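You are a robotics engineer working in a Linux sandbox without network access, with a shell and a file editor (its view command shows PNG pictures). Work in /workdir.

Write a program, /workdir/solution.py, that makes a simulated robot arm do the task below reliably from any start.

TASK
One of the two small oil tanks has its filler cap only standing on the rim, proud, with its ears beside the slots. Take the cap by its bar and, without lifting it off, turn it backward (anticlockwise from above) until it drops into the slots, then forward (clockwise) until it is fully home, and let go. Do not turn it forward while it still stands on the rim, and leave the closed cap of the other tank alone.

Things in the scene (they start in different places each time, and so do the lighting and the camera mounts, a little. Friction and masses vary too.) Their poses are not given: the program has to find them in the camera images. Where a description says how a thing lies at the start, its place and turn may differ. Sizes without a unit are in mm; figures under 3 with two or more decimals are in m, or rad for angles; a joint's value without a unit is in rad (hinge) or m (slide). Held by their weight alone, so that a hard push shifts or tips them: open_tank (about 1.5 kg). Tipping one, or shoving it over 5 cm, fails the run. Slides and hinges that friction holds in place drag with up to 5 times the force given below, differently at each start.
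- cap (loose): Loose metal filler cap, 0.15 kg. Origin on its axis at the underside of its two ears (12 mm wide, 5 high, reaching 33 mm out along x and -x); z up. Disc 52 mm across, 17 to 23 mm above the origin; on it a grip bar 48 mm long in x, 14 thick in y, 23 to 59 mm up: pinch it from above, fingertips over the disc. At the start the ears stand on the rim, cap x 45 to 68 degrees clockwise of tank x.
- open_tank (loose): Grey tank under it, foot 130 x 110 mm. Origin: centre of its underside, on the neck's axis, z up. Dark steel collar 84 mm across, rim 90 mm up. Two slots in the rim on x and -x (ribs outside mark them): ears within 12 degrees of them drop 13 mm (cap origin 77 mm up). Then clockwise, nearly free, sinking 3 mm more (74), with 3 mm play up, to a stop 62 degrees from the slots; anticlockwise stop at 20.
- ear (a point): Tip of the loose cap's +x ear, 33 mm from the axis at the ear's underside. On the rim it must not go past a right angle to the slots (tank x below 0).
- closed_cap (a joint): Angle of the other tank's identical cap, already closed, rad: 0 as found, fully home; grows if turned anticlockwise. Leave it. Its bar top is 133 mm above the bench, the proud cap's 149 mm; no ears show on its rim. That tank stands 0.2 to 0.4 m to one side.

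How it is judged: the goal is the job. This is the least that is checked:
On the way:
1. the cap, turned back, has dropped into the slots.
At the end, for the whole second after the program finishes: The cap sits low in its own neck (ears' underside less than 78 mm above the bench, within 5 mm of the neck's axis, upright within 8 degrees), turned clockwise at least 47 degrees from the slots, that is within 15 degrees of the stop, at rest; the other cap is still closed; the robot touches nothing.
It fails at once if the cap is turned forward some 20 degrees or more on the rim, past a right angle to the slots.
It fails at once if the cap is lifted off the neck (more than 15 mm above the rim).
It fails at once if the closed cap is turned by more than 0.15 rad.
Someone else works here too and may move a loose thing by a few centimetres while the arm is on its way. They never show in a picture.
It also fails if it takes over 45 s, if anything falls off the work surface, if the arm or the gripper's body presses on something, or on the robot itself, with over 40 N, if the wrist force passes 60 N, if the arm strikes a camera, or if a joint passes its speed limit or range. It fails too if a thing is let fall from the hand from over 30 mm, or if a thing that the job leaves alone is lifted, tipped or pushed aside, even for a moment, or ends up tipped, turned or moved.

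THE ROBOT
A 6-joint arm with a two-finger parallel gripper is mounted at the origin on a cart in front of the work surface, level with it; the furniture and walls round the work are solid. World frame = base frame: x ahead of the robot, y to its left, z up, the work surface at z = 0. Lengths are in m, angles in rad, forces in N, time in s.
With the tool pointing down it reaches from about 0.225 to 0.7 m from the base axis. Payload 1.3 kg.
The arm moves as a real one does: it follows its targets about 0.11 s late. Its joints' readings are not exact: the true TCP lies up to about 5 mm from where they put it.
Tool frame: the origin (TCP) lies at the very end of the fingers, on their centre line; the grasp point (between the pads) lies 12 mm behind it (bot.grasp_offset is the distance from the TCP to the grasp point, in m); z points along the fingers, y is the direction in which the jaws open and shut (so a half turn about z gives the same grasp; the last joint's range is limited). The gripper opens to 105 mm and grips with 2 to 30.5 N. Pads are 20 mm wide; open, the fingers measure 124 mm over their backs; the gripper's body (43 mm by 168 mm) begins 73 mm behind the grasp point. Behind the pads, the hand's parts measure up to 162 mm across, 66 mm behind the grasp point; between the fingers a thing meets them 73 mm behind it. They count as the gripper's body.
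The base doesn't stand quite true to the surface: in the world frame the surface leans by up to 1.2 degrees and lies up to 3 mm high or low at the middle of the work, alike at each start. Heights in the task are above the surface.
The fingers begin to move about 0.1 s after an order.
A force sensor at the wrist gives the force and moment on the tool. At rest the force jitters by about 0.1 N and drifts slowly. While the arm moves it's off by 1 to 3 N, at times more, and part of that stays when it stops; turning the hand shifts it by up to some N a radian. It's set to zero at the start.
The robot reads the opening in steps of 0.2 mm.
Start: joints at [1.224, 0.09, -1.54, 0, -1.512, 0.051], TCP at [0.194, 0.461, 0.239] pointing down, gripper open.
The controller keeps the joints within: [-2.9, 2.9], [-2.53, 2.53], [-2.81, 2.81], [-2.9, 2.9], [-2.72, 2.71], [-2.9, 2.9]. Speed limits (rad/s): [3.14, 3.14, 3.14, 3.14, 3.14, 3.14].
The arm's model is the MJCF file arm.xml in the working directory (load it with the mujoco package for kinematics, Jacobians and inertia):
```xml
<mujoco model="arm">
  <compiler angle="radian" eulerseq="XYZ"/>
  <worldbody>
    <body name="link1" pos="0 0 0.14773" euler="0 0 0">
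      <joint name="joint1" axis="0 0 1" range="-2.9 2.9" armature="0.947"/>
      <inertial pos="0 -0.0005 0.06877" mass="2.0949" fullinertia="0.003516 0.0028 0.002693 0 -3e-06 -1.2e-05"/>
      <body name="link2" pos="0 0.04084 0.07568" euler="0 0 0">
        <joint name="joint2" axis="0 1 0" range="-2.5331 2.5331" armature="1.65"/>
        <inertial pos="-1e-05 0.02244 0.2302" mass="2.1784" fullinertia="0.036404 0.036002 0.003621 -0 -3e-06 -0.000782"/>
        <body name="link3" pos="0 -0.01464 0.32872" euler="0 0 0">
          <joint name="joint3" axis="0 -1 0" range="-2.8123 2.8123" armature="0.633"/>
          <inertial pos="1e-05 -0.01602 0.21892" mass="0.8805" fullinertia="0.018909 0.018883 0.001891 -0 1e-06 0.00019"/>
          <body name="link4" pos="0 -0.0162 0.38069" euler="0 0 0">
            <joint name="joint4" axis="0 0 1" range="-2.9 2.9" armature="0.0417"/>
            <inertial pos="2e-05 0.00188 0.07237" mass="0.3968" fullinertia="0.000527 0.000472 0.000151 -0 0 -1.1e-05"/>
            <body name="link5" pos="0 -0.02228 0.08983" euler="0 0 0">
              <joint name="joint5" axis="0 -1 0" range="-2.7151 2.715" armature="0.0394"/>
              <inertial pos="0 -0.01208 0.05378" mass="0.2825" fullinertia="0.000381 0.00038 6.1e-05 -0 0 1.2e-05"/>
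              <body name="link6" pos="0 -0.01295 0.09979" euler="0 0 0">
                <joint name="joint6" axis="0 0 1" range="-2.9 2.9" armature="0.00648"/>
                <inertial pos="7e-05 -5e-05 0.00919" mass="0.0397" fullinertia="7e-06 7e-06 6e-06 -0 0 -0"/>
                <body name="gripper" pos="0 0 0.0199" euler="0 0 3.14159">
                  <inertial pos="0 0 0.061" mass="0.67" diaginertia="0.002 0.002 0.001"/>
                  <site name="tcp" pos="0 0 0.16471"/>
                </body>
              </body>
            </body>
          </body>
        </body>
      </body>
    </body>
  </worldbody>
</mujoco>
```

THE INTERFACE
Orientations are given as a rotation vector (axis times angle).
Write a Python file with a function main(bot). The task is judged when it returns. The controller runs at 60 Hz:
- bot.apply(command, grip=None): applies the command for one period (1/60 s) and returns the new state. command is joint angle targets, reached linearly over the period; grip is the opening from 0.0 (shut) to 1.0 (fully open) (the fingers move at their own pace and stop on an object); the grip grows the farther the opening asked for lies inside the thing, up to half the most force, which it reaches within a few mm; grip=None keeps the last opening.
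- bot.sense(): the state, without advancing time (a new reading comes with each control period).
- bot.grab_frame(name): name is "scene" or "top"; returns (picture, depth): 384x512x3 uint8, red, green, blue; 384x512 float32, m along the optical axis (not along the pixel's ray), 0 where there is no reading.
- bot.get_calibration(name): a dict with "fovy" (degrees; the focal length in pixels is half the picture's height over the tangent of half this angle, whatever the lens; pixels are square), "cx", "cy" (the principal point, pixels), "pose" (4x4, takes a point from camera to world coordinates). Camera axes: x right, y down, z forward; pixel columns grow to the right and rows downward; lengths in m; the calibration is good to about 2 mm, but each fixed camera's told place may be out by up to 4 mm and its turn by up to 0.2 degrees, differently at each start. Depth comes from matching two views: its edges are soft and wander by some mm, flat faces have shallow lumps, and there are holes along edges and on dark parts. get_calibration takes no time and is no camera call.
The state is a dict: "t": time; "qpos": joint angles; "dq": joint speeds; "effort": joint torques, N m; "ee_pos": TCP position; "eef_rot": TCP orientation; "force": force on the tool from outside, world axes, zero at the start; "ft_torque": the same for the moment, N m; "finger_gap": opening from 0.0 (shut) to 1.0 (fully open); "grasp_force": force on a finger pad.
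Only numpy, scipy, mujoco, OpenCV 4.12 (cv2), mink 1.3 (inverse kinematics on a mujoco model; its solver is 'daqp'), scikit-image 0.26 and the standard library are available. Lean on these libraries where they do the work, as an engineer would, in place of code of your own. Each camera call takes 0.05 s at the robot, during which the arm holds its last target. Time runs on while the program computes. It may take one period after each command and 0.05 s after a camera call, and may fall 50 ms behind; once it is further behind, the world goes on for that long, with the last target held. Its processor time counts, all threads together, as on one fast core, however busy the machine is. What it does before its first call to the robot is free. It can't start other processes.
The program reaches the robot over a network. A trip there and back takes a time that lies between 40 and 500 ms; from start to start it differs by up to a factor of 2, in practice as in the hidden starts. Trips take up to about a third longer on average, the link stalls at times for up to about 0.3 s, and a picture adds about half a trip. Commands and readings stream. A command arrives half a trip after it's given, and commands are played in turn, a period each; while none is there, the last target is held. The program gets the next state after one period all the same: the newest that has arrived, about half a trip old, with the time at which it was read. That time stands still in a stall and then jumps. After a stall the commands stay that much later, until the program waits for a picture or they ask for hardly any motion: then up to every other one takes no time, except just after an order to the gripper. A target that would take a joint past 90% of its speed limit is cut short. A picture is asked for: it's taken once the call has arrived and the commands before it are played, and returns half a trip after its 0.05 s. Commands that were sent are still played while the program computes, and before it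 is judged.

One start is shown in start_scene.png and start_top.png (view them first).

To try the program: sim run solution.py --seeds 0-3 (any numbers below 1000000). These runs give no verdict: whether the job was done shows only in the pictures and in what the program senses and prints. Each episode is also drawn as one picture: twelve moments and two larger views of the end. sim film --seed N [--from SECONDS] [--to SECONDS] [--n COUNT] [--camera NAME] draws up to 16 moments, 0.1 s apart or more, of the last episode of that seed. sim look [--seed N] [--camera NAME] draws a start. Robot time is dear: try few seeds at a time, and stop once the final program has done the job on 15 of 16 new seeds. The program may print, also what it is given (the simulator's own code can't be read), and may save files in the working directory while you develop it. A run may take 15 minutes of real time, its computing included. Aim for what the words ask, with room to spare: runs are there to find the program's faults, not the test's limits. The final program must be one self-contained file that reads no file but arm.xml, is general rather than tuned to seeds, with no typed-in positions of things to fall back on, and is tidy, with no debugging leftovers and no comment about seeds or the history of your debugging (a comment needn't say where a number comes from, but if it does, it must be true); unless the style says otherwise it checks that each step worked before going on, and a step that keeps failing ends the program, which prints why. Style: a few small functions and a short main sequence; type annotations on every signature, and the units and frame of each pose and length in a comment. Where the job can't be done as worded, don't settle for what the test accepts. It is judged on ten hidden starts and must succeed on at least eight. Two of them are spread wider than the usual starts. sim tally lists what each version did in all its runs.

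View /workdir/start_scene.png

View /workdir/start_top.png

```bash
cd /workdir; ls -la; cat arm.xml; sim --help; nproc
```

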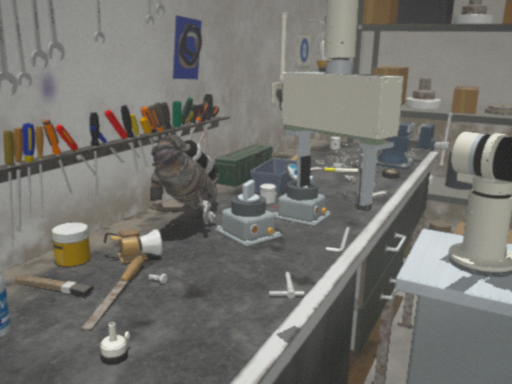

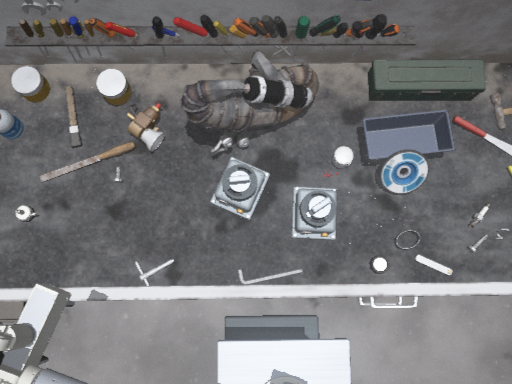

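```text
total 612
drwxr-xr-x  3 agent agent   4096 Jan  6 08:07 .
drwxr-xr-x 23 root  root    4096 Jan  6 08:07 ..
-rw-r--r--  1 agent agent   2062 Jan  1  1970 arm.xml
drwxr-xr-x  2 agent agent   4096 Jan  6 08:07 pics
-rw-r--r--  1 agent agent 298439 Jan  1  1970 start_scene.png
-rw-r--r--  1 agent agent 310295 Jan  1  1970 start_top.png
<mujoco model="arm">
  <compiler angle="radian" eulerseq="XYZ"/>
  <worldbody>
    <body name="link1" pos="0 0 0.14773" euler="0 0 0">
      <joint name="joint1" axis="0 0 1" range="-2.9 2.9" armature="0.947"/>
      <inertial pos="0 -0.0005 0.06877" mass="2.0949" fullinertia="0.003516 0.0028 0.002693 0 -3e-06 -1.2e-05"/>
      <body name="link2" pos="0 0.04084 0.07568" euler="0 0 0">
        <joint name="joint2" axis="0 1 0" range="-2.5331 2.5331" armature="1.65"/>
        <inertial pos="-1e-05 0.02244 0.2302" mass="2.1784" fullinertia="0.036404 0.036002 0.003621 -0 -3e-06 -0.000782"/>
        <body name="link3" pos="0 -0.01464 0.32872" euler="0 0 0">
          <joint name="joint3" axis="0 -1 0" range="-2.8123 2.8123" armature="0.633"/>
          <inertial pos="1e-05 -0.01602 0.21892" mass="0.8805" fullinertia="0.018909 0.018883 0.001891 -0 1e-06 0.00019"/>
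          <body name="link4" pos="0 -0.0162 0.38069" euler="0 0 0">
            <joint name="joint4" axis="0 0 1" range="-2.9 2.9" armature="0.0417"/>
            <inertial pos="2e-05 0.00188 0.07237" mass="0.3968" fullinertia="0.000527 0.000472 0.000151 -0 0 -1.1e-05"/>
            <body name="link5" pos="0 -0.02228 0.08983" euler="0 0 0">
              <joint name="joint5" axis="0 -1 0" range="-2.7151 2.715" armature="0.0394"/>
              <inertial pos="0 -0.01208 0.05378" mass="0.2825" fullinertia="0.000381 0.00038 6.1e-05 -0 0 1.2e-05"/>
              <body name="link6" pos="0 -0.01295 0.09979" euler="0 0 0">
                <joint name="joint6" axis="0 0 1" range="-2.9 2.9" armature="0.00648"/>
                <inertial pos="7e-05 -5e-05 0.00919" mass="0.0397" fullinertia="7e-06 7e-06 6e-06 -0 0 -0"/>
                <body name="gripper" pos="0 0 0.0199" euler="0 0 3.14159">
                  <inertial pos="0 0 0.061" mass="0.67" diaginertia="0.002 0.002 0.001"/>
                  <site name="tcp" pos="0 0 0.16471"/>
                </body>
              </body>
            </body>
          </body>
        </body>
      </body>
    </body>
  </worldbody>
</mujoco>usage: sim [-h] {run,look,film,tally} ...

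positional arguments:
  {run,look,film,tally}

options:
  -h, --help            show this help message and exit
4
```

```bash
cd /workdir; sim run --help; sim look --help; sim film --help; sim tally --help; ls pics
cat > cap.py <<'E'
import numpy as np, pickle, time, os
def main(bot):
    out={}
    s=bot.sense(); print(s, bot.grasp_offset)
    for n in ("top","scene"):
        out[n+"_cal"]=bot.get_calibration(n); print(out[n+"_cal"])
        out[n]=[]
        for i in range(3):
            out[n].append(bot.grab_frame(n)); print(bot.sense()["t"])
    os.makedirs("data",exist_ok=True)
    k=len(os.listdir("data"))
    fn="data/%d_%d.pkl"%(time.time()*1000,os.getpid())
    pickle.dump(out,open(fn,"wb")); print(fn)
E
sim run cap.py --seeds 0-3
```

```text
usage: sim run [-h] [--seeds SEEDS] [--film] program

positional arguments:
  program

options:
  -h, --help     show this help message and exit
  --seeds SEEDS
  --film
usage: sim look [-h] [--seed SEED] [--camera CAMERA]

options:
  -h, --help       show this help message and exit
  --seed SEED
  --camera CAMERA
usage: sim film [-h] [--seed SEED] [--from START] [--to STOP] [--n N]
                [--camera CAMERA]

options:
  -h, --help       show this help message and exit
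  --seed SEED
  --from START
  --to STOP
  --n N
  --camera CAMERA
usage: sim tally [-h] [program]

positional arguments:
  program

options:
  -h, --help  show this help message and exit
seed 0: ran (3.08 s)
  peaks (forces smoothed over 0.04 s; joint_speed as a share of its limit): {'wrist_N': 0.01, 'joint_speed': 0.0}
  printed:
    {'t': 0.0, 'qpos': array([ 1.22347975e+00,  9.09429720e-02, -1.54187594e+00,  1.09011445e-04,
           -1.51150188e+00,  5.04860072e-02]), 'dq': array([ 3.57014539e-04, -4.88730554e-04, -5.98872172e-04, -2.29050965e-04,
           -1.06511201e-03, -1.34114742e-05]), 'effort': array([ 1.95119336e-01, -9.23374324e+00,  8.25332178e+00, -3.10253387e-01,
            4.76426625e-03,  1.59448590e-03]), 'ee_pos': array([0.19343737, 0.4603384 , 0.23720465]), 'eef_rot': array([ 2.61530956,  1.73784478, -0.00354489]), 'force': array([0., 0., 0.]), 'ft_torque': array([-8.48443154e-05, -1.19378662e-03,  7.22133944e-04]), 'grasp_force': 0.0, 'finger_gap': 0.9998572244431753} 0.0115
    {'fovy': 37.87650400092223, 'cx': 262.1157915386879, 'cy': 184.3381450225691, 'pose': array([[ 0.00393109, -0.9791392 ,  0.20315257,  0.26599753],
           [-0.99997866, -0.00490925, -0.00431121,  0.08800886],
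           [ 0.00521861, -0.20313129, -0.9791376 ,  1.36619792],
           [ 0.        ,  0.        ,  0.        ,  1.        ]])}
    0.225
    0.5333
    0.8167
    {'fovy': 43.168074505339185, 'cx': 254.74866298094457, 'cy': 192.532481513456, 'pose': array([[-0.89794527, -0.09685845,  0.42931658, -0.01019475],
           [-0.43814918,  0.28865209, -0.85129623,  1.06628283],
           [-0.0414679 , -0.95252213, -0.30163223,  0.43315809],
           [ 0.        ,  0.        ,  0.        ,  1.        ]])}
    1.125
    1.4167
    1.7
    data/1799222878319_903.pkl
seed 1: ran (2.48 s)
  peaks (forces smoothed over 0.04 s; joint_speed as a share of its limit): {'wrist_N': 0.01, 'joint_speed': 0.0}
  printed:
    {'t': 0.0, 'qpos': array([ 1.22348630e+00,  9.09489809e-02, -1.54188508e+00,  1.02484884e-04,
           -1.51150003e+00,  5.05033503e-02]), 'dq': array([-2.48142914e-04, -6.21367553e-05, -4.69802520e-04,  9.87397387e-05,
            6.18852285e-04,  7.50158259e-04]), 'effort': array([ 1.96009647e-01, -9.23912695e+00,  8.25535378e+00, -3.09643676e-01,
            9.30109302e-03,  3.77550439e-03]), 'ee_pos': array([0.19343533, 0.46033693, 0.23719759]), 'eef_rot': array([ 2.6153076 ,  1.7378239 , -0.00355555]), 'force': array([0., 0., 0.]), 'ft_torque': array([0.01383667, 0.00922391, 0.00521381]), 'grasp_force': 0.0, 'finger_gap': 0.9998572244431753} 0.0115
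    {'fovy': 37.87650400092223, 'cx': 262.1157915386879, 'cy': 184.3381450225691, 'pose': array([[-0.01927826, -0.98368126,  0.17888412,  0.2683055 ],
           [-0.9997881 ,  0.01767509, -0.0105516 ,  0.07655576],
           [ 0.00721762, -0.17904964, -0.98381357,  1.36337878],
           [ 0.        ,  0.        ,  0.        ,  1.        ]])}
    0.1417
    0.3333
    0.5417
    {'fovy': 43.168074505339185, 'cx': 254.74866298094457, 'cy': 192.532481513456, 'pose': array([[-0.88340035, -0.1269151 ,  0.45110572,  0.00501507],
           [-0.4681625 ,  0.28149802, -0.83760536,  1.08409592],
           [-0.0206806 , -0.95113166, -0.30809234,  0.4380064 ],
           [ 0.        ,  0.        ,  0.        ,  1.        ]])}
    0.725
    0.9167
    1.125
    data/1799222878101_905.pkl
seed 2: ran (2.35 s)
  peaks (forces smoothed over 0.04 s; joint_speed as a share of its limit): {'wrist_N': 0.01, 'joint_speed': 0.0}
  printed:
    {'t': 0.0, 'qpos': array([ 1.22349513e+00,  9.09492054e-02, -1.54188086e+00,  1.08400007e-04,
           -1.51150716e+00,  5.05086106e-02]), 'dq': array([-0.00035727, -0.00060851,  0.00083398,  0.0004509 ,  0.00019482,
           -0.00065688]), 'effort': array([ 1.95134085e-01, -9.24274593e+00,  8.25316134e+00, -3.10335233e-01,
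            5.13680059e-03, -3.00514337e-03]), 'ee_pos': array([0.19342945, 0.46033853, 0.23719925]), 'eef_rot': array([ 2.61530719,  1.73782967, -0.00356501]), 'force': array([0., 0., 0.]), 'ft_torque': array([-0.00021241,  0.00201017,  0.00151585]), 'grasp_force': 0.0, 'finger_gap': 0.9998572244431753} 0.0115
    {'fovy': 37.87650400092223, 'cx': 262.1157915386879, 'cy': 184.3381450225691, 'pose': array([[-2.85724579e-02, -9.79867667e-01,  1.97592941e-01,
             2.52284824e-01],
           [-9.99576929e-01,  2.90837321e-02, -3.14591383e-04,
             7.00575282e-02],
           [-5.43848223e-03, -1.97518334e-01, -9.80284107e-01,
             1.38970972e+00],
           [ 0.00000000e+00,  0.00000000e+00,  0.00000000e+00,
             1.00000000e+00]])}
    0.125
    0.3083
    0.4833
    {'fovy': 43.168074505339185, 'cx': 254.74866298094457, 'cy': 192.532481513456, 'pose': array([[-0.88787035, -0.13182691,  0.44080371, -0.01443337],
           [-0.45989682,  0.28231299, -0.84189922,  1.0643992 ],
           [-0.01345964, -0.95022157, -0.31128411,  0.44365406],
           [ 0.        ,  0.        ,  0.        ,  1.        ]])}
    0.6667
    0.8333
    1.0083
    data/1799222877993_908.pkl
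seed 3: ran (2.91 s)
  peaks (forces smoothed over 0.04 s; joint_speed as a share of its limit): {'wrist_N': 0.01, 'joint_speed': 0.0}
  printed:
    {'t': 0.0, 'qpos': array([ 1.22348877e+00,  9.09480256e-02, -1.54188741e+00,  1.07654875e-04,
           -1.51149120e+00,  5.04998954e-02]), 'dq': array([-0.00050139,  0.00022084,  0.00037325,  0.0006251 , -0.00050831,
           -0.00045138]), 'effort': array([ 1.91697847e-01, -9.24882619e+00,  8.25223640e+00, -3.05729171e-01,
            7.07418228e-03, -6.36515608e-04]), 'ee_pos': array([0.19343341, 0.46033955, 0.23719678]), 'eef_rot': array([ 2.61530988,  1.73783598, -0.00355098]), 'force': array([0., 0., 0.]), 'ft_torque': array([-0.01089284,  0.00170612,  0.00830389]), 'grasp_force': 0.0, 'finger_gap': 0.9998572244431753} 0.0115
    {'fovy': 37.87650400092223, 'cx': 262.1157915386879, 'cy': 184.3381450225691, 'pose': array([[-1.23203052e-02, -9.82478627e-01,  1.85967625e-01,
             2.67859542e-01],
           [-9.99917703e-01,  1.27706377e-02,  1.22380028e-03,
             6.94950185e-02],
           [-3.57728277e-03, -1.85937243e-01, -9.82555110e-01,
             1.38536625e+00],
           [ 0.00000000e+00,  0.00000000e+00,  0.00000000e+00,
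             1.00000000e+00]])}
    0.1917
    0.4583
    0.7333
    {'fovy': 43.168074505339185, 'cx': 254.74866298094457, 'cy': 192.532481513456, 'pose': array([[-0.88449154, -0.1452804 ,  0.44336026, -0.00561658],
           [-0.4665328 ,  0.26588197, -0.84359583,  1.07563472],
           [ 0.00467644, -0.95299548, -0.30294842,  0.44792408],
           [ 0.        ,  0.        ,  0.        ,  1.        ]])}
    1.0
    1.2667
    1.5333
    data/1799222878332_909.pkl
4 run
```

```bash
cd /workdir; ls pics data; cat > vis.py <<'E'
import numpy as np, pickle, glob, cv2
def cloud(d,c):
    f=192/np.tan(np.radians(c['fovy'])/2)
    v,u=np.mgrid[:384,:512]
    P=np.stack([(u-c['cx'])/f*d,(v-c['cy'])/f*d,d],-1)
    return P@c['pose'][:3,:3].T+c['pose'][:3,3]
if __name__=="__main__":
  fs=sorted(glob.glob('data/*'),key=lambda s:s.split('_')[1])
  rows=[]
  for f in fs:
    D=pickle.load(open(f,'rb'))
    im,d=D['top'][0]; P=cloud(d,D['top_cal'])
    z=np.clip(P[...,2]/0.17,0,1); z[d==0]=0
    zc=cv2.applyColorMap((z*255).astype(np.uint8),cv2.COLORMAP_TURBO); zc[d==0]=0
    rows.append(np.hstack([im[...,::-1],zc,D['scene'][0][0][...,::-1]]))
  cv2.imwrite('v.png',np.vstack(rows))
E
python3 vis.py
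```

View /workdir/v.png

```text
data:
1799222877993_908.pkl
1799222878101_905.pkl
1799222878319_903.pkl
1799222878332_909.pkl

pics:
```

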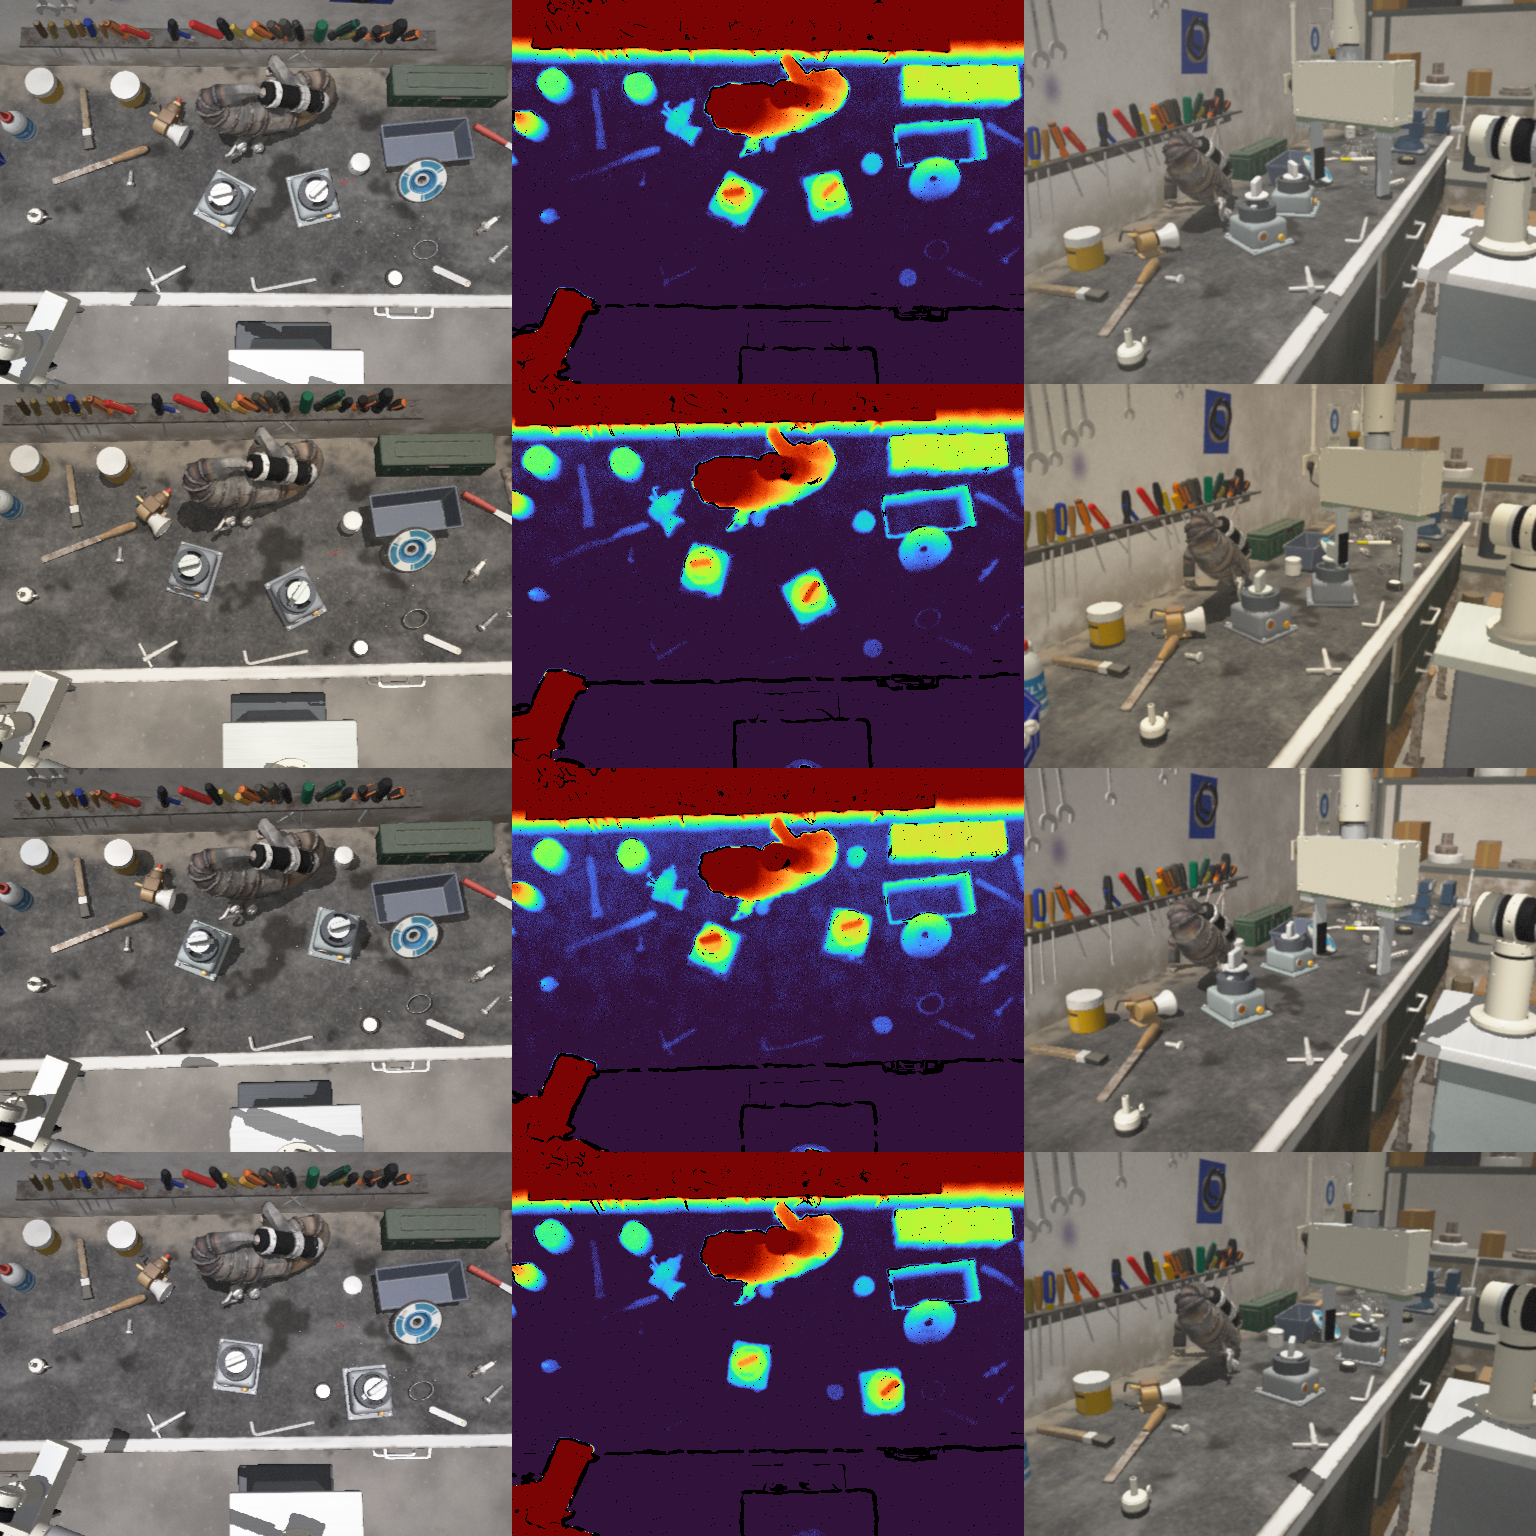

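```bash
cd /workdir; cat > vis2.py <<'E'
from vis import *
fs=sorted(glob.glob('data/*'),key=lambda s:s.split('_')[1])
cs=[[(223,197),(316,193)],[(192,184),(298,211)],[(202,177),(337,162)],[(237,212),(371,239)]]
rows=[]
for f,cc in zip(fs,cs):
    D=pickle.load(open(f,'rb'))
    im,d=D['top'][0]; P=cloud(d,D['top_cal'])
    z=np.clip(P[...,2]/0.17,0,1); z[d==0]=0
    zc=cv2.applyColorMap((z*255).astype(np.uint8),cv2.COLORMAP_TURBO); zc[d==0]=0
    r=[]
    for u,v in cc:
        for a in (im[...,::-1],zc):
            r.append(cv2.resize(a[v-36:v+36,u-36:u+36],None,fx=5,fy=5,interpolation=cv2.INTER_NEAREST))
        print(P[v,u], np.sort(P[v-15:v+15,u-15:u+15,2][d[v-15:v+15,u-15:u+15]>0])[-40])
    rows.append(np.hstack(r))
    ds=np.array([x[1] for x in D['top']]); ok=(ds>0).all(0); print('temporal',np.median(ds.std(0,ddof=1)[ok]))
cv2.imwrite('v.png',np.vstack(rows))
D=pickle.load(open(fs[0],'rb'))
im,d=D['scene'][0]; P=cloud(d,D['scene_cal'])
z=np.clip(P[...,2]/0.17,0,1); z[d==0]=0
zc=cv2.applyColorMap((z*255).astype(np.uint8),cv2.COLORMAP_TURBO); zc[d==0]=0
cv2.imwrite('v2.png',np.hstack([cv2.resize(a[140:270,180:320],None,fx=5,fy=5,interpolation=cv2.INTER_NEAREST) for a in (im[...,::-1],zc)]))
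E
python3 vis2.py
```

View /workdir/v.png

View /workdir/v2.png

```text
[0.49498778 0.17097759 0.11925931] 0.14436386541799107
[ 0.50461211 -0.03952468  0.12257446] 0.12657150104484471
temporal 0.0027958918
[0.50254192 0.2242812  0.09543581] 0.12789298241079905
[ 0.42954099 -0.01446189  0.14049353] 0.14438460778020668
temporal 0.0028313128
[0.53135099 0.20950569 0.11260323] 0.14960430761407828
[ 0.55875971 -0.10792226  0.10908738] 0.1347856085109158
temporal 0.002868794
[0.44657627 0.13004101 0.10077025] 0.12261493471228269
[ 0.37670044 -0.16919512  0.14107324] 0.1404532705806394
temporal 0.0028855472
```

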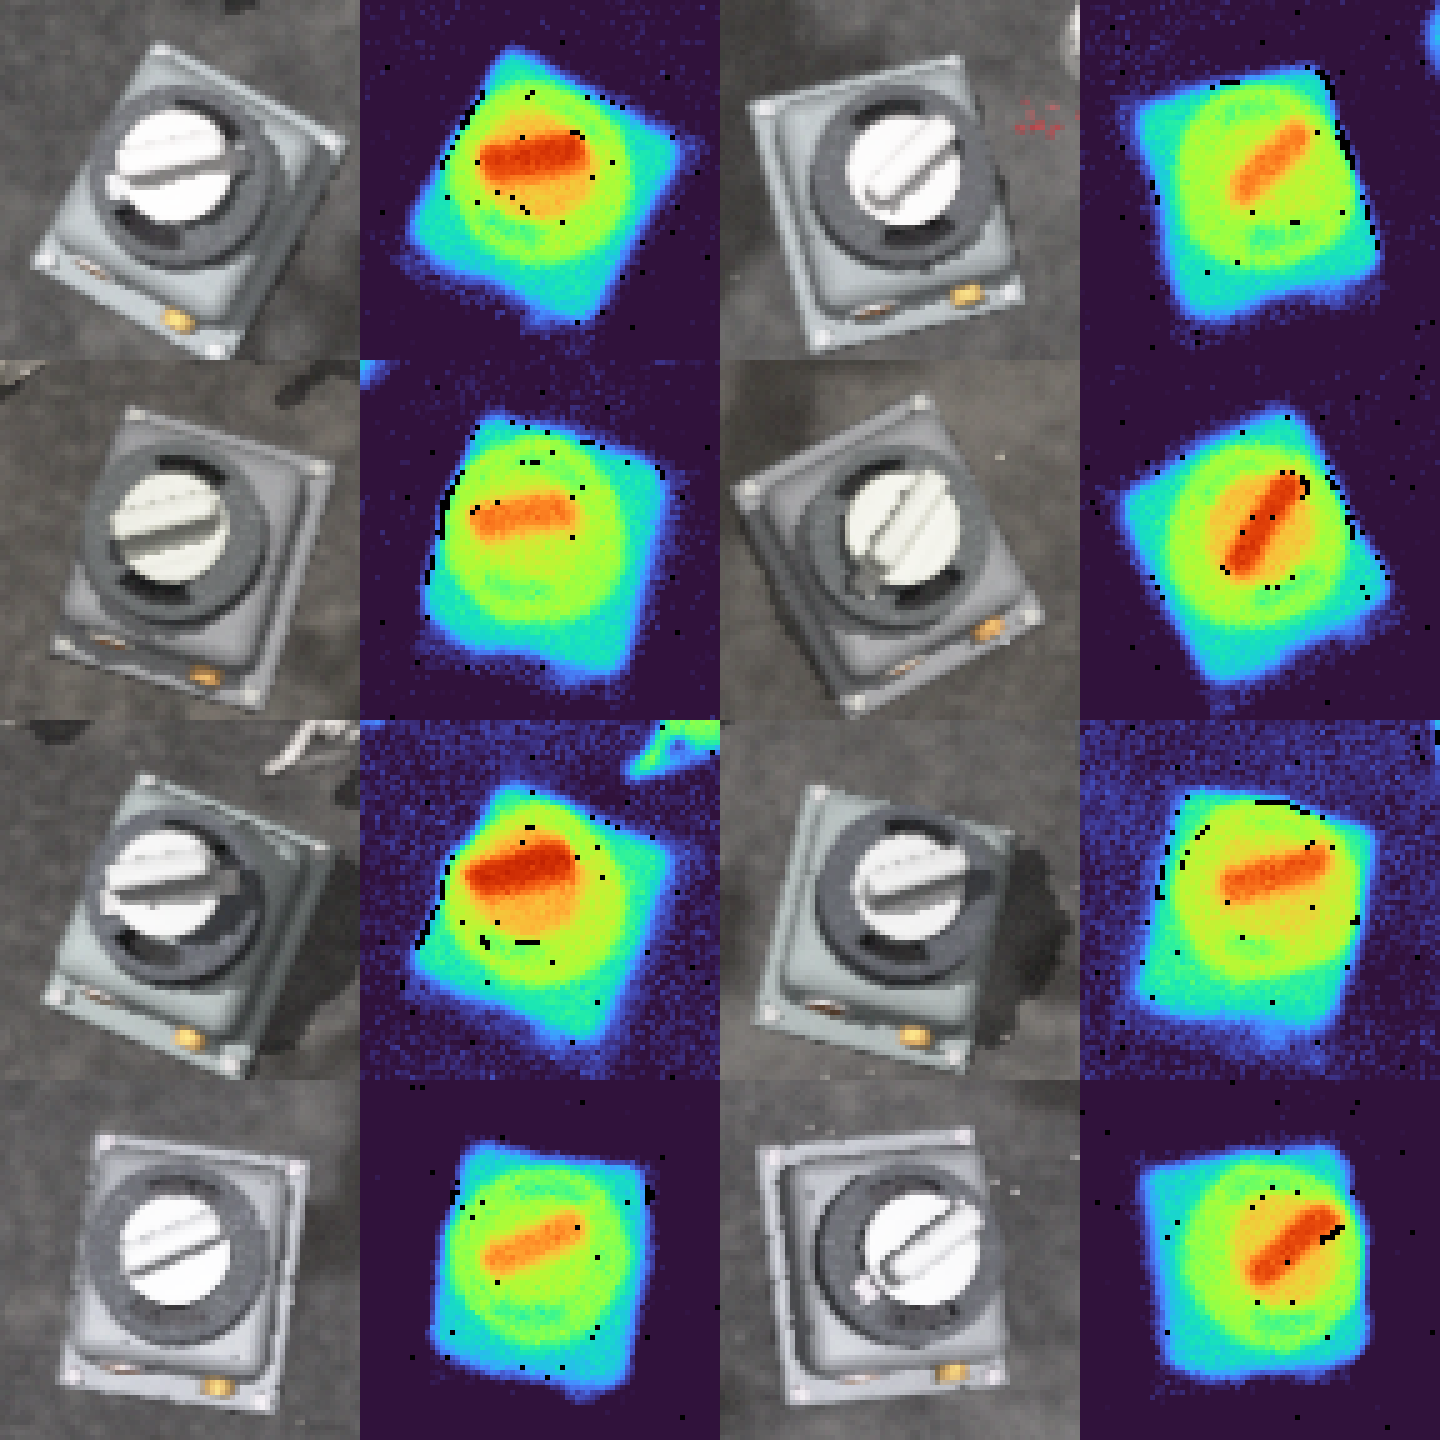

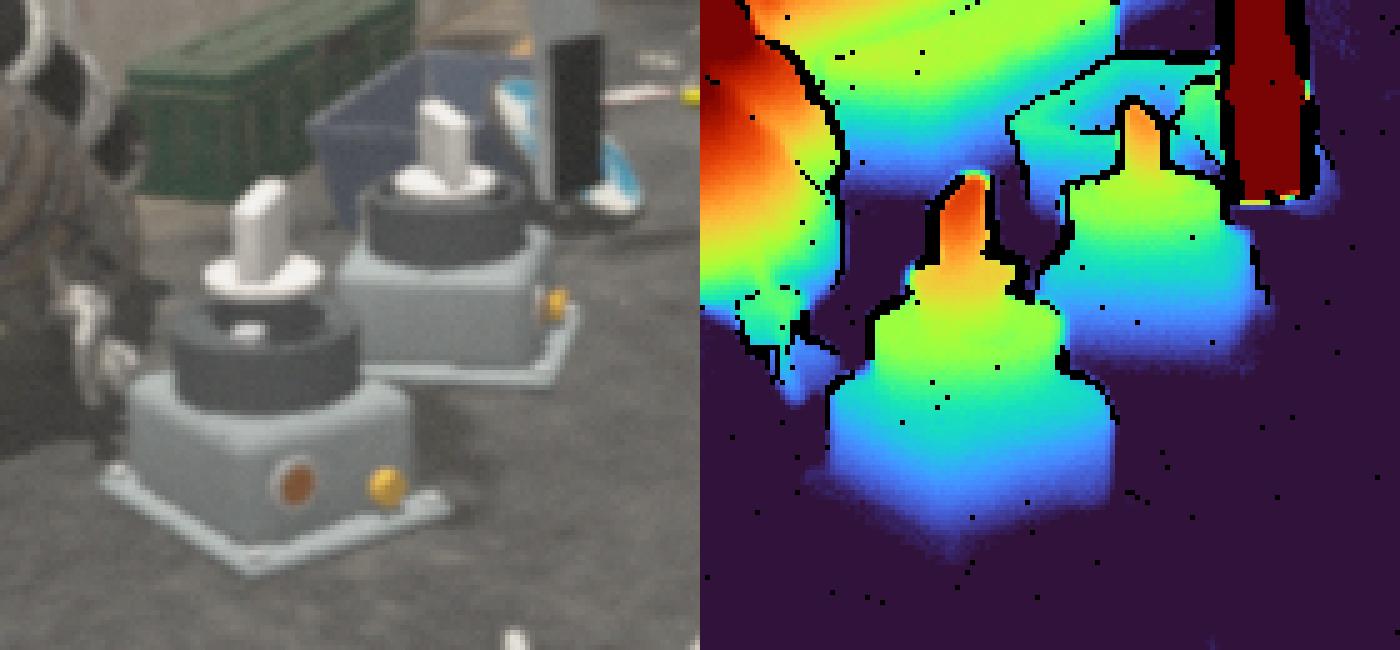

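```bash
cd /workdir; cat > vis3.py <<'E'
from vis import *
from scipy import ndimage as ni
fs=sorted(glob.glob('data/*'),key=lambda s:s.split('_')[1])
cs=[[(223,197),(316,193)],[(192,184),(298,211)],[(202,177),(337,162)],[(237,212),(371,239)]]
def plane(P):
    Q=P[(abs(P[...,2])<0.02)&(P[...,0]>0.3)&(P[...,0]<0.75)&(abs(P[...,1])<0.45)]
    A=np.c_[Q[:,:2],np.ones(len(Q))]; k=np.ones(len(Q),bool)
    for t in (0.008,0.005,0.004,0.004):
        c=np.linalg.lstsq(A[k],Q[k,2],rcond=None)[0]; k=abs(A@c-Q[:,2])<t
    return c
for f,cc in zip(fs,cs):
    D=pickle.load(open(f,'rb'))
    for cam in ('top','scene'):
        ds=np.array([x[1] for x in D[cam]]); d=np.where((ds>0).all(0),ds.mean(0),np.nan)
        P=cloud(d,D[cam+'_cal']); c=plane(P); print(cam,np.degrees(c[:2]).round(2),(c@[.45,0,1]*1000).round(1))
        h=P[...,2]-P[...,0]*c[0]-P[...,1]*c[1]-c[2]
        if cam=='top':
            for x0 in np.arange(.58,.76,.02):
                m=(P[...,0]>x0)&(P[...,0]<x0+.02)&(abs(P[...,1])<.4); print('%.2f:%.3f'%(x0,np.sort(h[m])[-3]),end=' ')
            print()
            Ps=[P[v,u] for u,v in cc]
        for p in Ps:
            m=(np.hypot(*(P[...,:2]-p[:2]).transpose(2,0,1))<0.09)&(P[...,0]<.6)
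            top=np.sort(h[m])[-30]; b=P[m&(h>top-.012)][:,:2]; w,V=np.linalg.eigh(np.cov(b.T))
            print('   ',top.round(4),b.mean(0).round(4),np.degrees(np.arctan(V[1,1]/V[0,1])).round(1),len(b), np.histogram(h[m],np.arange(.005,.16,.005))[0] if cam=='top' else '')
E
python3 vis3.py 2>&1 | grep -v Warn; python3 -c "
import mujoco; print(mujoco.__version__); print(mujoco.mj_multiRay.__doc__)"; python3 -c "import matplotlib"
```

```text
top [ 1.13 -0.16] -4.9
0.58:0.084 0.60:0.070 0.62:0.085 0.64:0.210 0.66:0.227 0.68:0.240 0.70:0.240 0.72:0.227 0.74:0.197 0.76:0.151 
    0.1497 [0.5023 0.1734] -79.6 125 [253 144  72  55  42  35  40  47  49  80 195 162  56  54  75 125 172 168
  48  40  32  78  59  25  24  25  23  31  59  26]
    0.131 [ 0.513  -0.0432] -46.1 105 [236 112  80  52  36  33  44  47  55  90 199 120  47  68  89 139 264 183
 117  29  23  13  27  24  38  38   0   0   0   0]
scene [1.13 0.02] -7.6
    0.1452 [0.4912 0.1805] -75.9 73 
    0.1212 [ 0.5061 -0.0404] -52.1 61 
top [ 1.19 -0.03] -4.6
0.58:0.084 0.60:0.076 0.62:0.178 0.64:0.213 0.66:0.232 0.68:0.240 0.70:0.239 0.72:0.207 0.74:0.173 0.76:0.151 
    0.1322 [0.509  0.2299] -79.2 125 [250 152  63  54  42  36  42  46  63 100 206 150  65  50  90 143 283 163
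 101  44  26  21  16  31  35  57   2   0   0   0]
    0.1489 [ 0.4376 -0.0147] -32.1 100 [269 141  82  59  37  41  46  58  56  88 195 142  62  61  71 123 186 176
  47  31  42  93  57  24  20  18  13  24  55  13]
scene [ 1.2  -0.01] -8.1
    0.1265 [0.51  0.235] -80.0 82 
    0.1381 [ 0.451  -0.0155] -59.0 63 
top [ 1.26 -0.14] 0.4
0.58:0.116 0.60:0.089 0.62:0.154 0.64:0.208 0.66:0.226 0.68:0.237 0.70:0.237 0.72:0.221 0.74:0.182 0.76:0.149 
    0.1486 [0.5385 0.2158] -80.5 124 [255 129  66  34  48  35  37  44  55  69 194 126  53  53  74 102 184 150
  42  33  43  96  35  24  24  19  26  30  72   5]
    0.1318 [ 0.5665 -0.1115] -74.8 119 [196  77  44  43  32  28  33  31  51  72 144 121  47  49  61  85 203 203
 117  48  24  25  17  28  42  46   2   0   0   0]
scene [1.19 0.03] -9.5
    0.1442 [0.5319 0.229 ] -80.0 100 
    0.1173 [ 0.557  -0.0962] -78.8 49 
top [ 1.08 -0.36] -8.3
0.58:0.083 0.60:0.068 0.62:0.084 0.64:0.212 0.66:0.234 0.68:0.241 0.70:0.241 0.72:0.224 0.74:0.197 0.76:0.153 
    0.1326 [0.4525 0.1337] -69.5 116 [224 111  60  60  36  37  34  53  53  93 166 150  56  42 100 125 240 185
 120  40  24  18  20  22  38  57   2   0   0   0]
    0.1492 [ 0.3844 -0.1835] -51.1 111 [273 138 101  83  45  47  39  38  58  89 178 139  53  43  72 131 169 170
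  65  40  38 101  70  25  20  16  20  29  50  19]
scene [ 1.35 -0.3 ] -1.6
    0.1186 [0.4498 0.1501] -69.0 59 
    0.1388 [ 0.388 -0.173] -68.4 61 
3.10.0
mj_multiRay(m: mujoco._structs.MjModel, d: mujoco._structs.MjData, pnt: typing.Annotated[numpy.typing.NDArray[numpy.float64], "[3, 1]"], vec: typing.Annotated[numpy.typing.NDArray[numpy.float64], "[m, 1]"], geomgroup: typing.Annotated[numpy.typing.NDArray[numpy.uint8], "[6, 1]"] | None, flg_static: bool, bodyexclude: typing.SupportsInt | typing.SupportsIndex, geomid: typing.Annotated[numpy.typing.NDArray[numpy.int32], "[m, 1]", "flags.writeable"], dist: typing.Annotated[numpy.typing.NDArray[numpy.float64], "[m, 1]", "flags.writeable"], normal: typing.Annotated[numpy.typing.NDArray[numpy.float64], "[m, 1]", "flags.writeable"] | None, nray: typing.SupportsInt | typing.SupportsIndex, cutoff: typing.SupportsFloat | typing.SupportsIndex) -> None

Intersect multiple rays emanating from a single point, compute normals if given. Similar semantics to mj_ray, but vec, normal and dist are arrays. Geoms further than cutoff are ignored.

Traceback (most recent call last):
  File "<string>", line 1, in <module>
    import matplotlib
ModuleNotFoundError: No module named 'matplotlib'
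```

```bash
cd /workdir; cat > exp1.py <<'E'
import numpy as np, pickle, time, os, mujoco, mink, cv2
from scipy.spatial.transform import Rotation as Rot
from scipy import ndimage as ni
M=mujoco.MjModel.from_xml_path('arm.xml'); C=mink.Configuration(M); T=mink.FrameTask('tcp','site',1.0,0.3)
def ik(p,q):
    R=Rot.from_euler('xz',[np.pi,p[3]]).as_matrix()
    T.set_target(mink.SE3.from_rotation_and_translation(mink.SO3.from_matrix(R),p[:3])); C.update(q)
    for _ in range(3): C.integrate_inplace(mink.solve_ik(C,[T],1.0,'daqp',damping=1e-6,limits=[]),1.0)
    return C.q.copy()
def cloud(d,c):
    f=192/np.tan(np.radians(c['fovy'])/2); v,u=np.mgrid[:384,:512]
    return np.stack([(u-c['cx'])/f*d,(v-c['cy'])/f*d,d],-1)@c['pose'][:3,:3].T+c['pose'][:3,3]
def plane(P):
    Q=P[(abs(P[...,2])<0.02)&(P[...,0]>0.3)&(P[...,0]<0.75)&(abs(P[...,1])<0.45)][::5]
    A=np.c_[Q[:,:2],np.ones(len(Q))]; k=np.ones(len(Q),bool)
    for t in (0.008,0.005,0.004,0.004):
        c=np.linalg.lstsq(A[k],Q[k,2],rcond=None)[0]; k=abs(A@c-Q[:,2])<t
    return c
def main(bot):
    out={'log':[],'shots':[],'cal':{n:bot.get_calibration(n) for n in('top','scene')}}
    S={'q':bot.sense()['qpos'],'p':np.r_[bot.sense()['ee_pos'],np.radians(67.2)],'g':.105}
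    def shot(tag,names=('top','scene')):
        for n in names: out['shots'].append((tag,n,*bot.grab_frame(n),bot.sense()))
    def go(p,g,Tm,tag,lin=False):
        p0,g0=S['p'],S['g']; n=int(Tm*60)
        for i in range(1,n+1):
            s=i/n; s=s if lin else s*s*(3-2*s)
            S['p']=p0+(p-p0)*s; S['g']=g0+(g-g0)*s; S['q']=ik(S['p'],S['q'])
            st=bot.apply(S['q'],S['g']/.105); out['log'].append((tag,S['p'],S['g'],st))
    shot('start')
    d=out['shots'][0][3]; P=cloud(d,out['cal']['top']); c=plane(P); h=P[...,2]-P[...,:2]@c[:2]-c[2]
    m=(d>0)&(h>.137)&(h<.16)&(P[...,0]>.3)&(P[...,0]<.6)&(abs(P[...,1])<.3)
    L,n=ni.label(m); b=P[L==np.argmax(np.bincount(L.ravel())[1:])+1][:,:2]
    w,V=np.linalg.eigh(np.cov(b.T)); yaw=np.arctan(V[1,1]/V[0,1]); yaw-=np.pi*(yaw>1)
    xy=b.mean(0); z0=xy@c[:2]+c[2]; print(xy,np.degrees(yaw),z0)
    p=lambda z,a=0:np.r_[xy,z0+z,yaw+np.radians(a)]
    try:
        go(p(.25)+[-.02,.14,0,0],.05,2.5,'view'); go(S['p'],.05,.4,'view'); shot('view')
        go(p(.175),.05,1.5,'hover'); go(S['p'],.05,.4,'hover'); shot('hover')
        a,b_=[x[3] for x in out['shots'] if x[1]=='scene'][::2]
        Pa=cloud(a,out['cal']['scene']); mm=(np.hypot(*(Pa[...,:2]-xy).transpose(2,0,1))<.06)&(Pa[...,2]>.06)&(Pa[...,2]<.15)&(b_>0)
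        ch=np.mean(abs(a-b_)[mm]>.012); print('changed',ch)
        if ch>.3: return
        go(p(.130),.05,1.2,'down'); go(S['p'],.05,.6,'down'); shot('down')
        go(S['p'],.034,.5,'close'); go(S['p'],.013,4,'close',True); go(S['p'],.013,1,'pinch'); shot('pinch',['scene'])
        go(p(.130,57),.013,4,'back'); go(S['p'],.013,1,'backw'); shot('back',['scene'])
        go(p(.114,57),.013,2.5,'lower',True); go(S['p'],.013,1,'lowerw'); shot('lower',['scene'])
        go(p(.112,-15),.013,6,'fwd',True); go(S['p'],.013,1,'fwdw')
        go(S['p'],.05,1,'open'); go(p(.2,-15),.05,1.2,'up'); go(p(.25,-15)+[-.02,.14,0,0],.05,1.2,'up');shot('end')
    finally:
        pickle.dump(out,open('exp_%d.pkl'%round(xy[0]*1000),'wb')); print('exp_%d.pkl'%round(xy[0]*1000))
E
sim run exp1.py --seeds 0-1; ls pics
```

```text
seed 0: ran (36.46 s, 0.07 s of it while the program computed)
  peaks (forces smoothed over 0.04 s; joint_speed as a share of its limit): {'wrist_N': 10.37, 'joint_speed': 0.38}
  printed:
    [0.50232402 0.17384963] -81.04073324596366 -0.004330526545676462
    changed 0.07809110629067245
    exp_502.pkl
seed 1: ran (34.97 s, 0.05 s of it while the program computed)
  peaks (forces smoothed over 0.04 s; joint_speed as a share of its limit): {'wrist_N': 8.61, 'joint_speed': 0.18}
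  printed:
    [ 0.43724284 -0.01470901] -33.60326521323563 -0.004811027954550908
    changed 0.07939189189189189
    exp_437.pkl
seed 0 drawn, picture: /workdir/pics/film_6_0.png
seed 1 drawn, picture: /workdir/pics/film_6_1.png
2 run
film_6_0.png
film_6_1.png
```

View /workdir/pics/film_6_0.png

```bash
cd /workdir; cat > plog.py <<'E'
import pickle,sys,numpy as np
from scipy.spatial.transform import Rotation as Rot
np.set_printoptions(suppress=True,linewidth=200,precision=2)
D=pickle.load(open(sys.argv[1],'rb')); st=int(sys.argv[2])
for tag,p,g,s in D['log'][::st]:
    R=Rot.from_rotvec(s['eef_rot']).as_matrix(); y=np.arctan2(R[1,0],R[0,0])
    F=R.T@s['force']
    print('%-7s %5.2f cmd z %.1f yaw %6.1f g %4.1f | err %s yaw %6.1f gap %4.1f gf %4.1f Ftool %s M %s'%(tag,s['t'],p[2]*1e3,np.degrees(p[3]),g*1e3,((s['ee_pos']-p[:3])*1e3).round(1),np.degrees(y),s['finger_gap']*105,s['grasp_force'],F.round(1),(R.T@s['ft_torque']).round(2)))
E
python3 plog.py exp_502.pkl 15
```

```bash
cd /workdir; python3 plog.py exp_437.pkl 15 | tail -n +20
```

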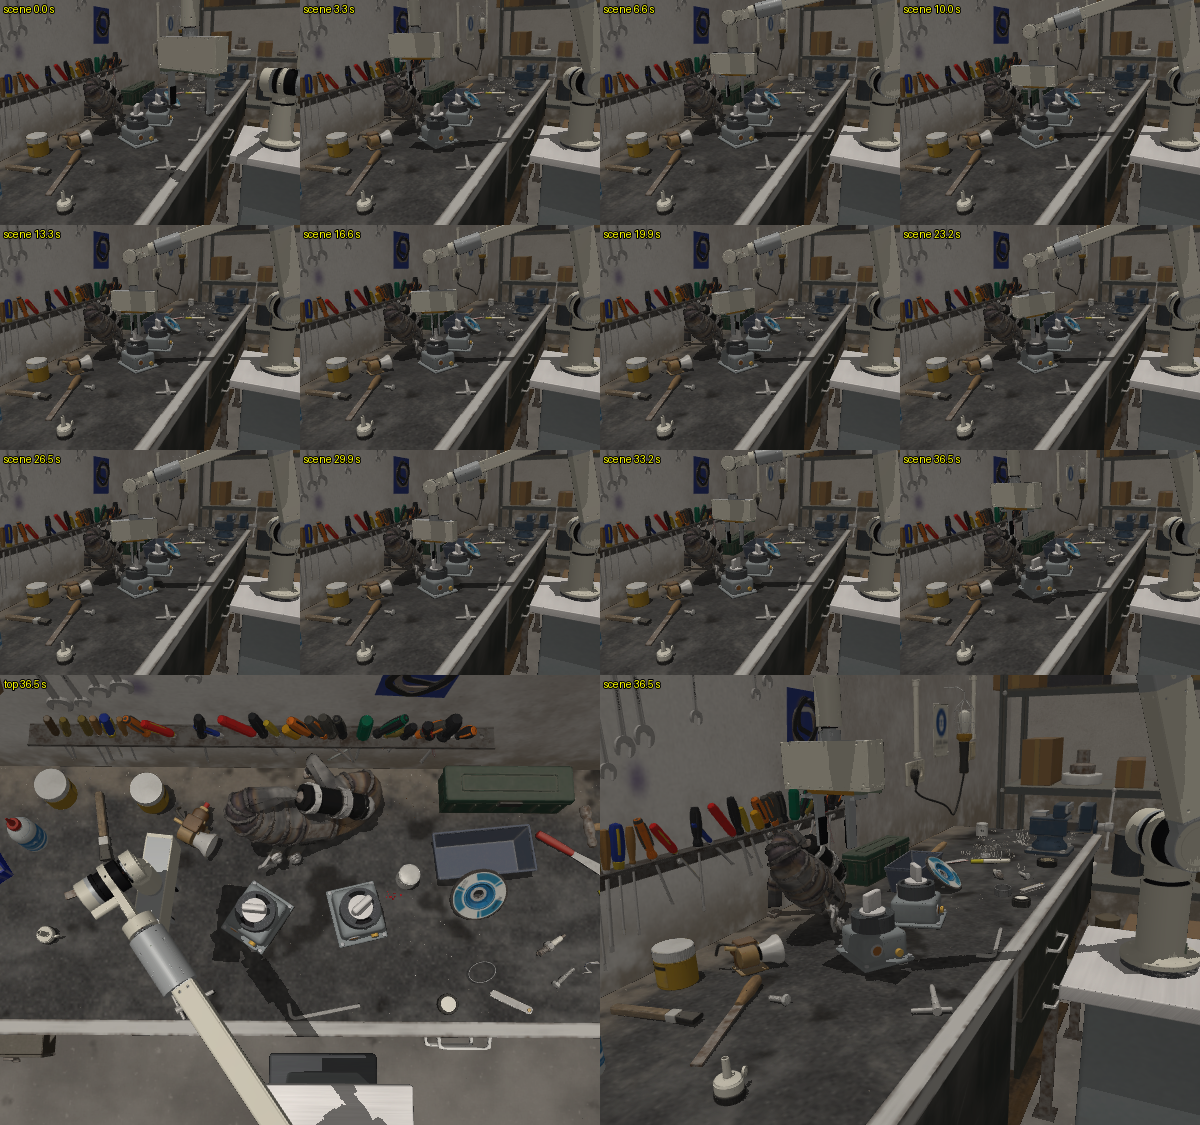

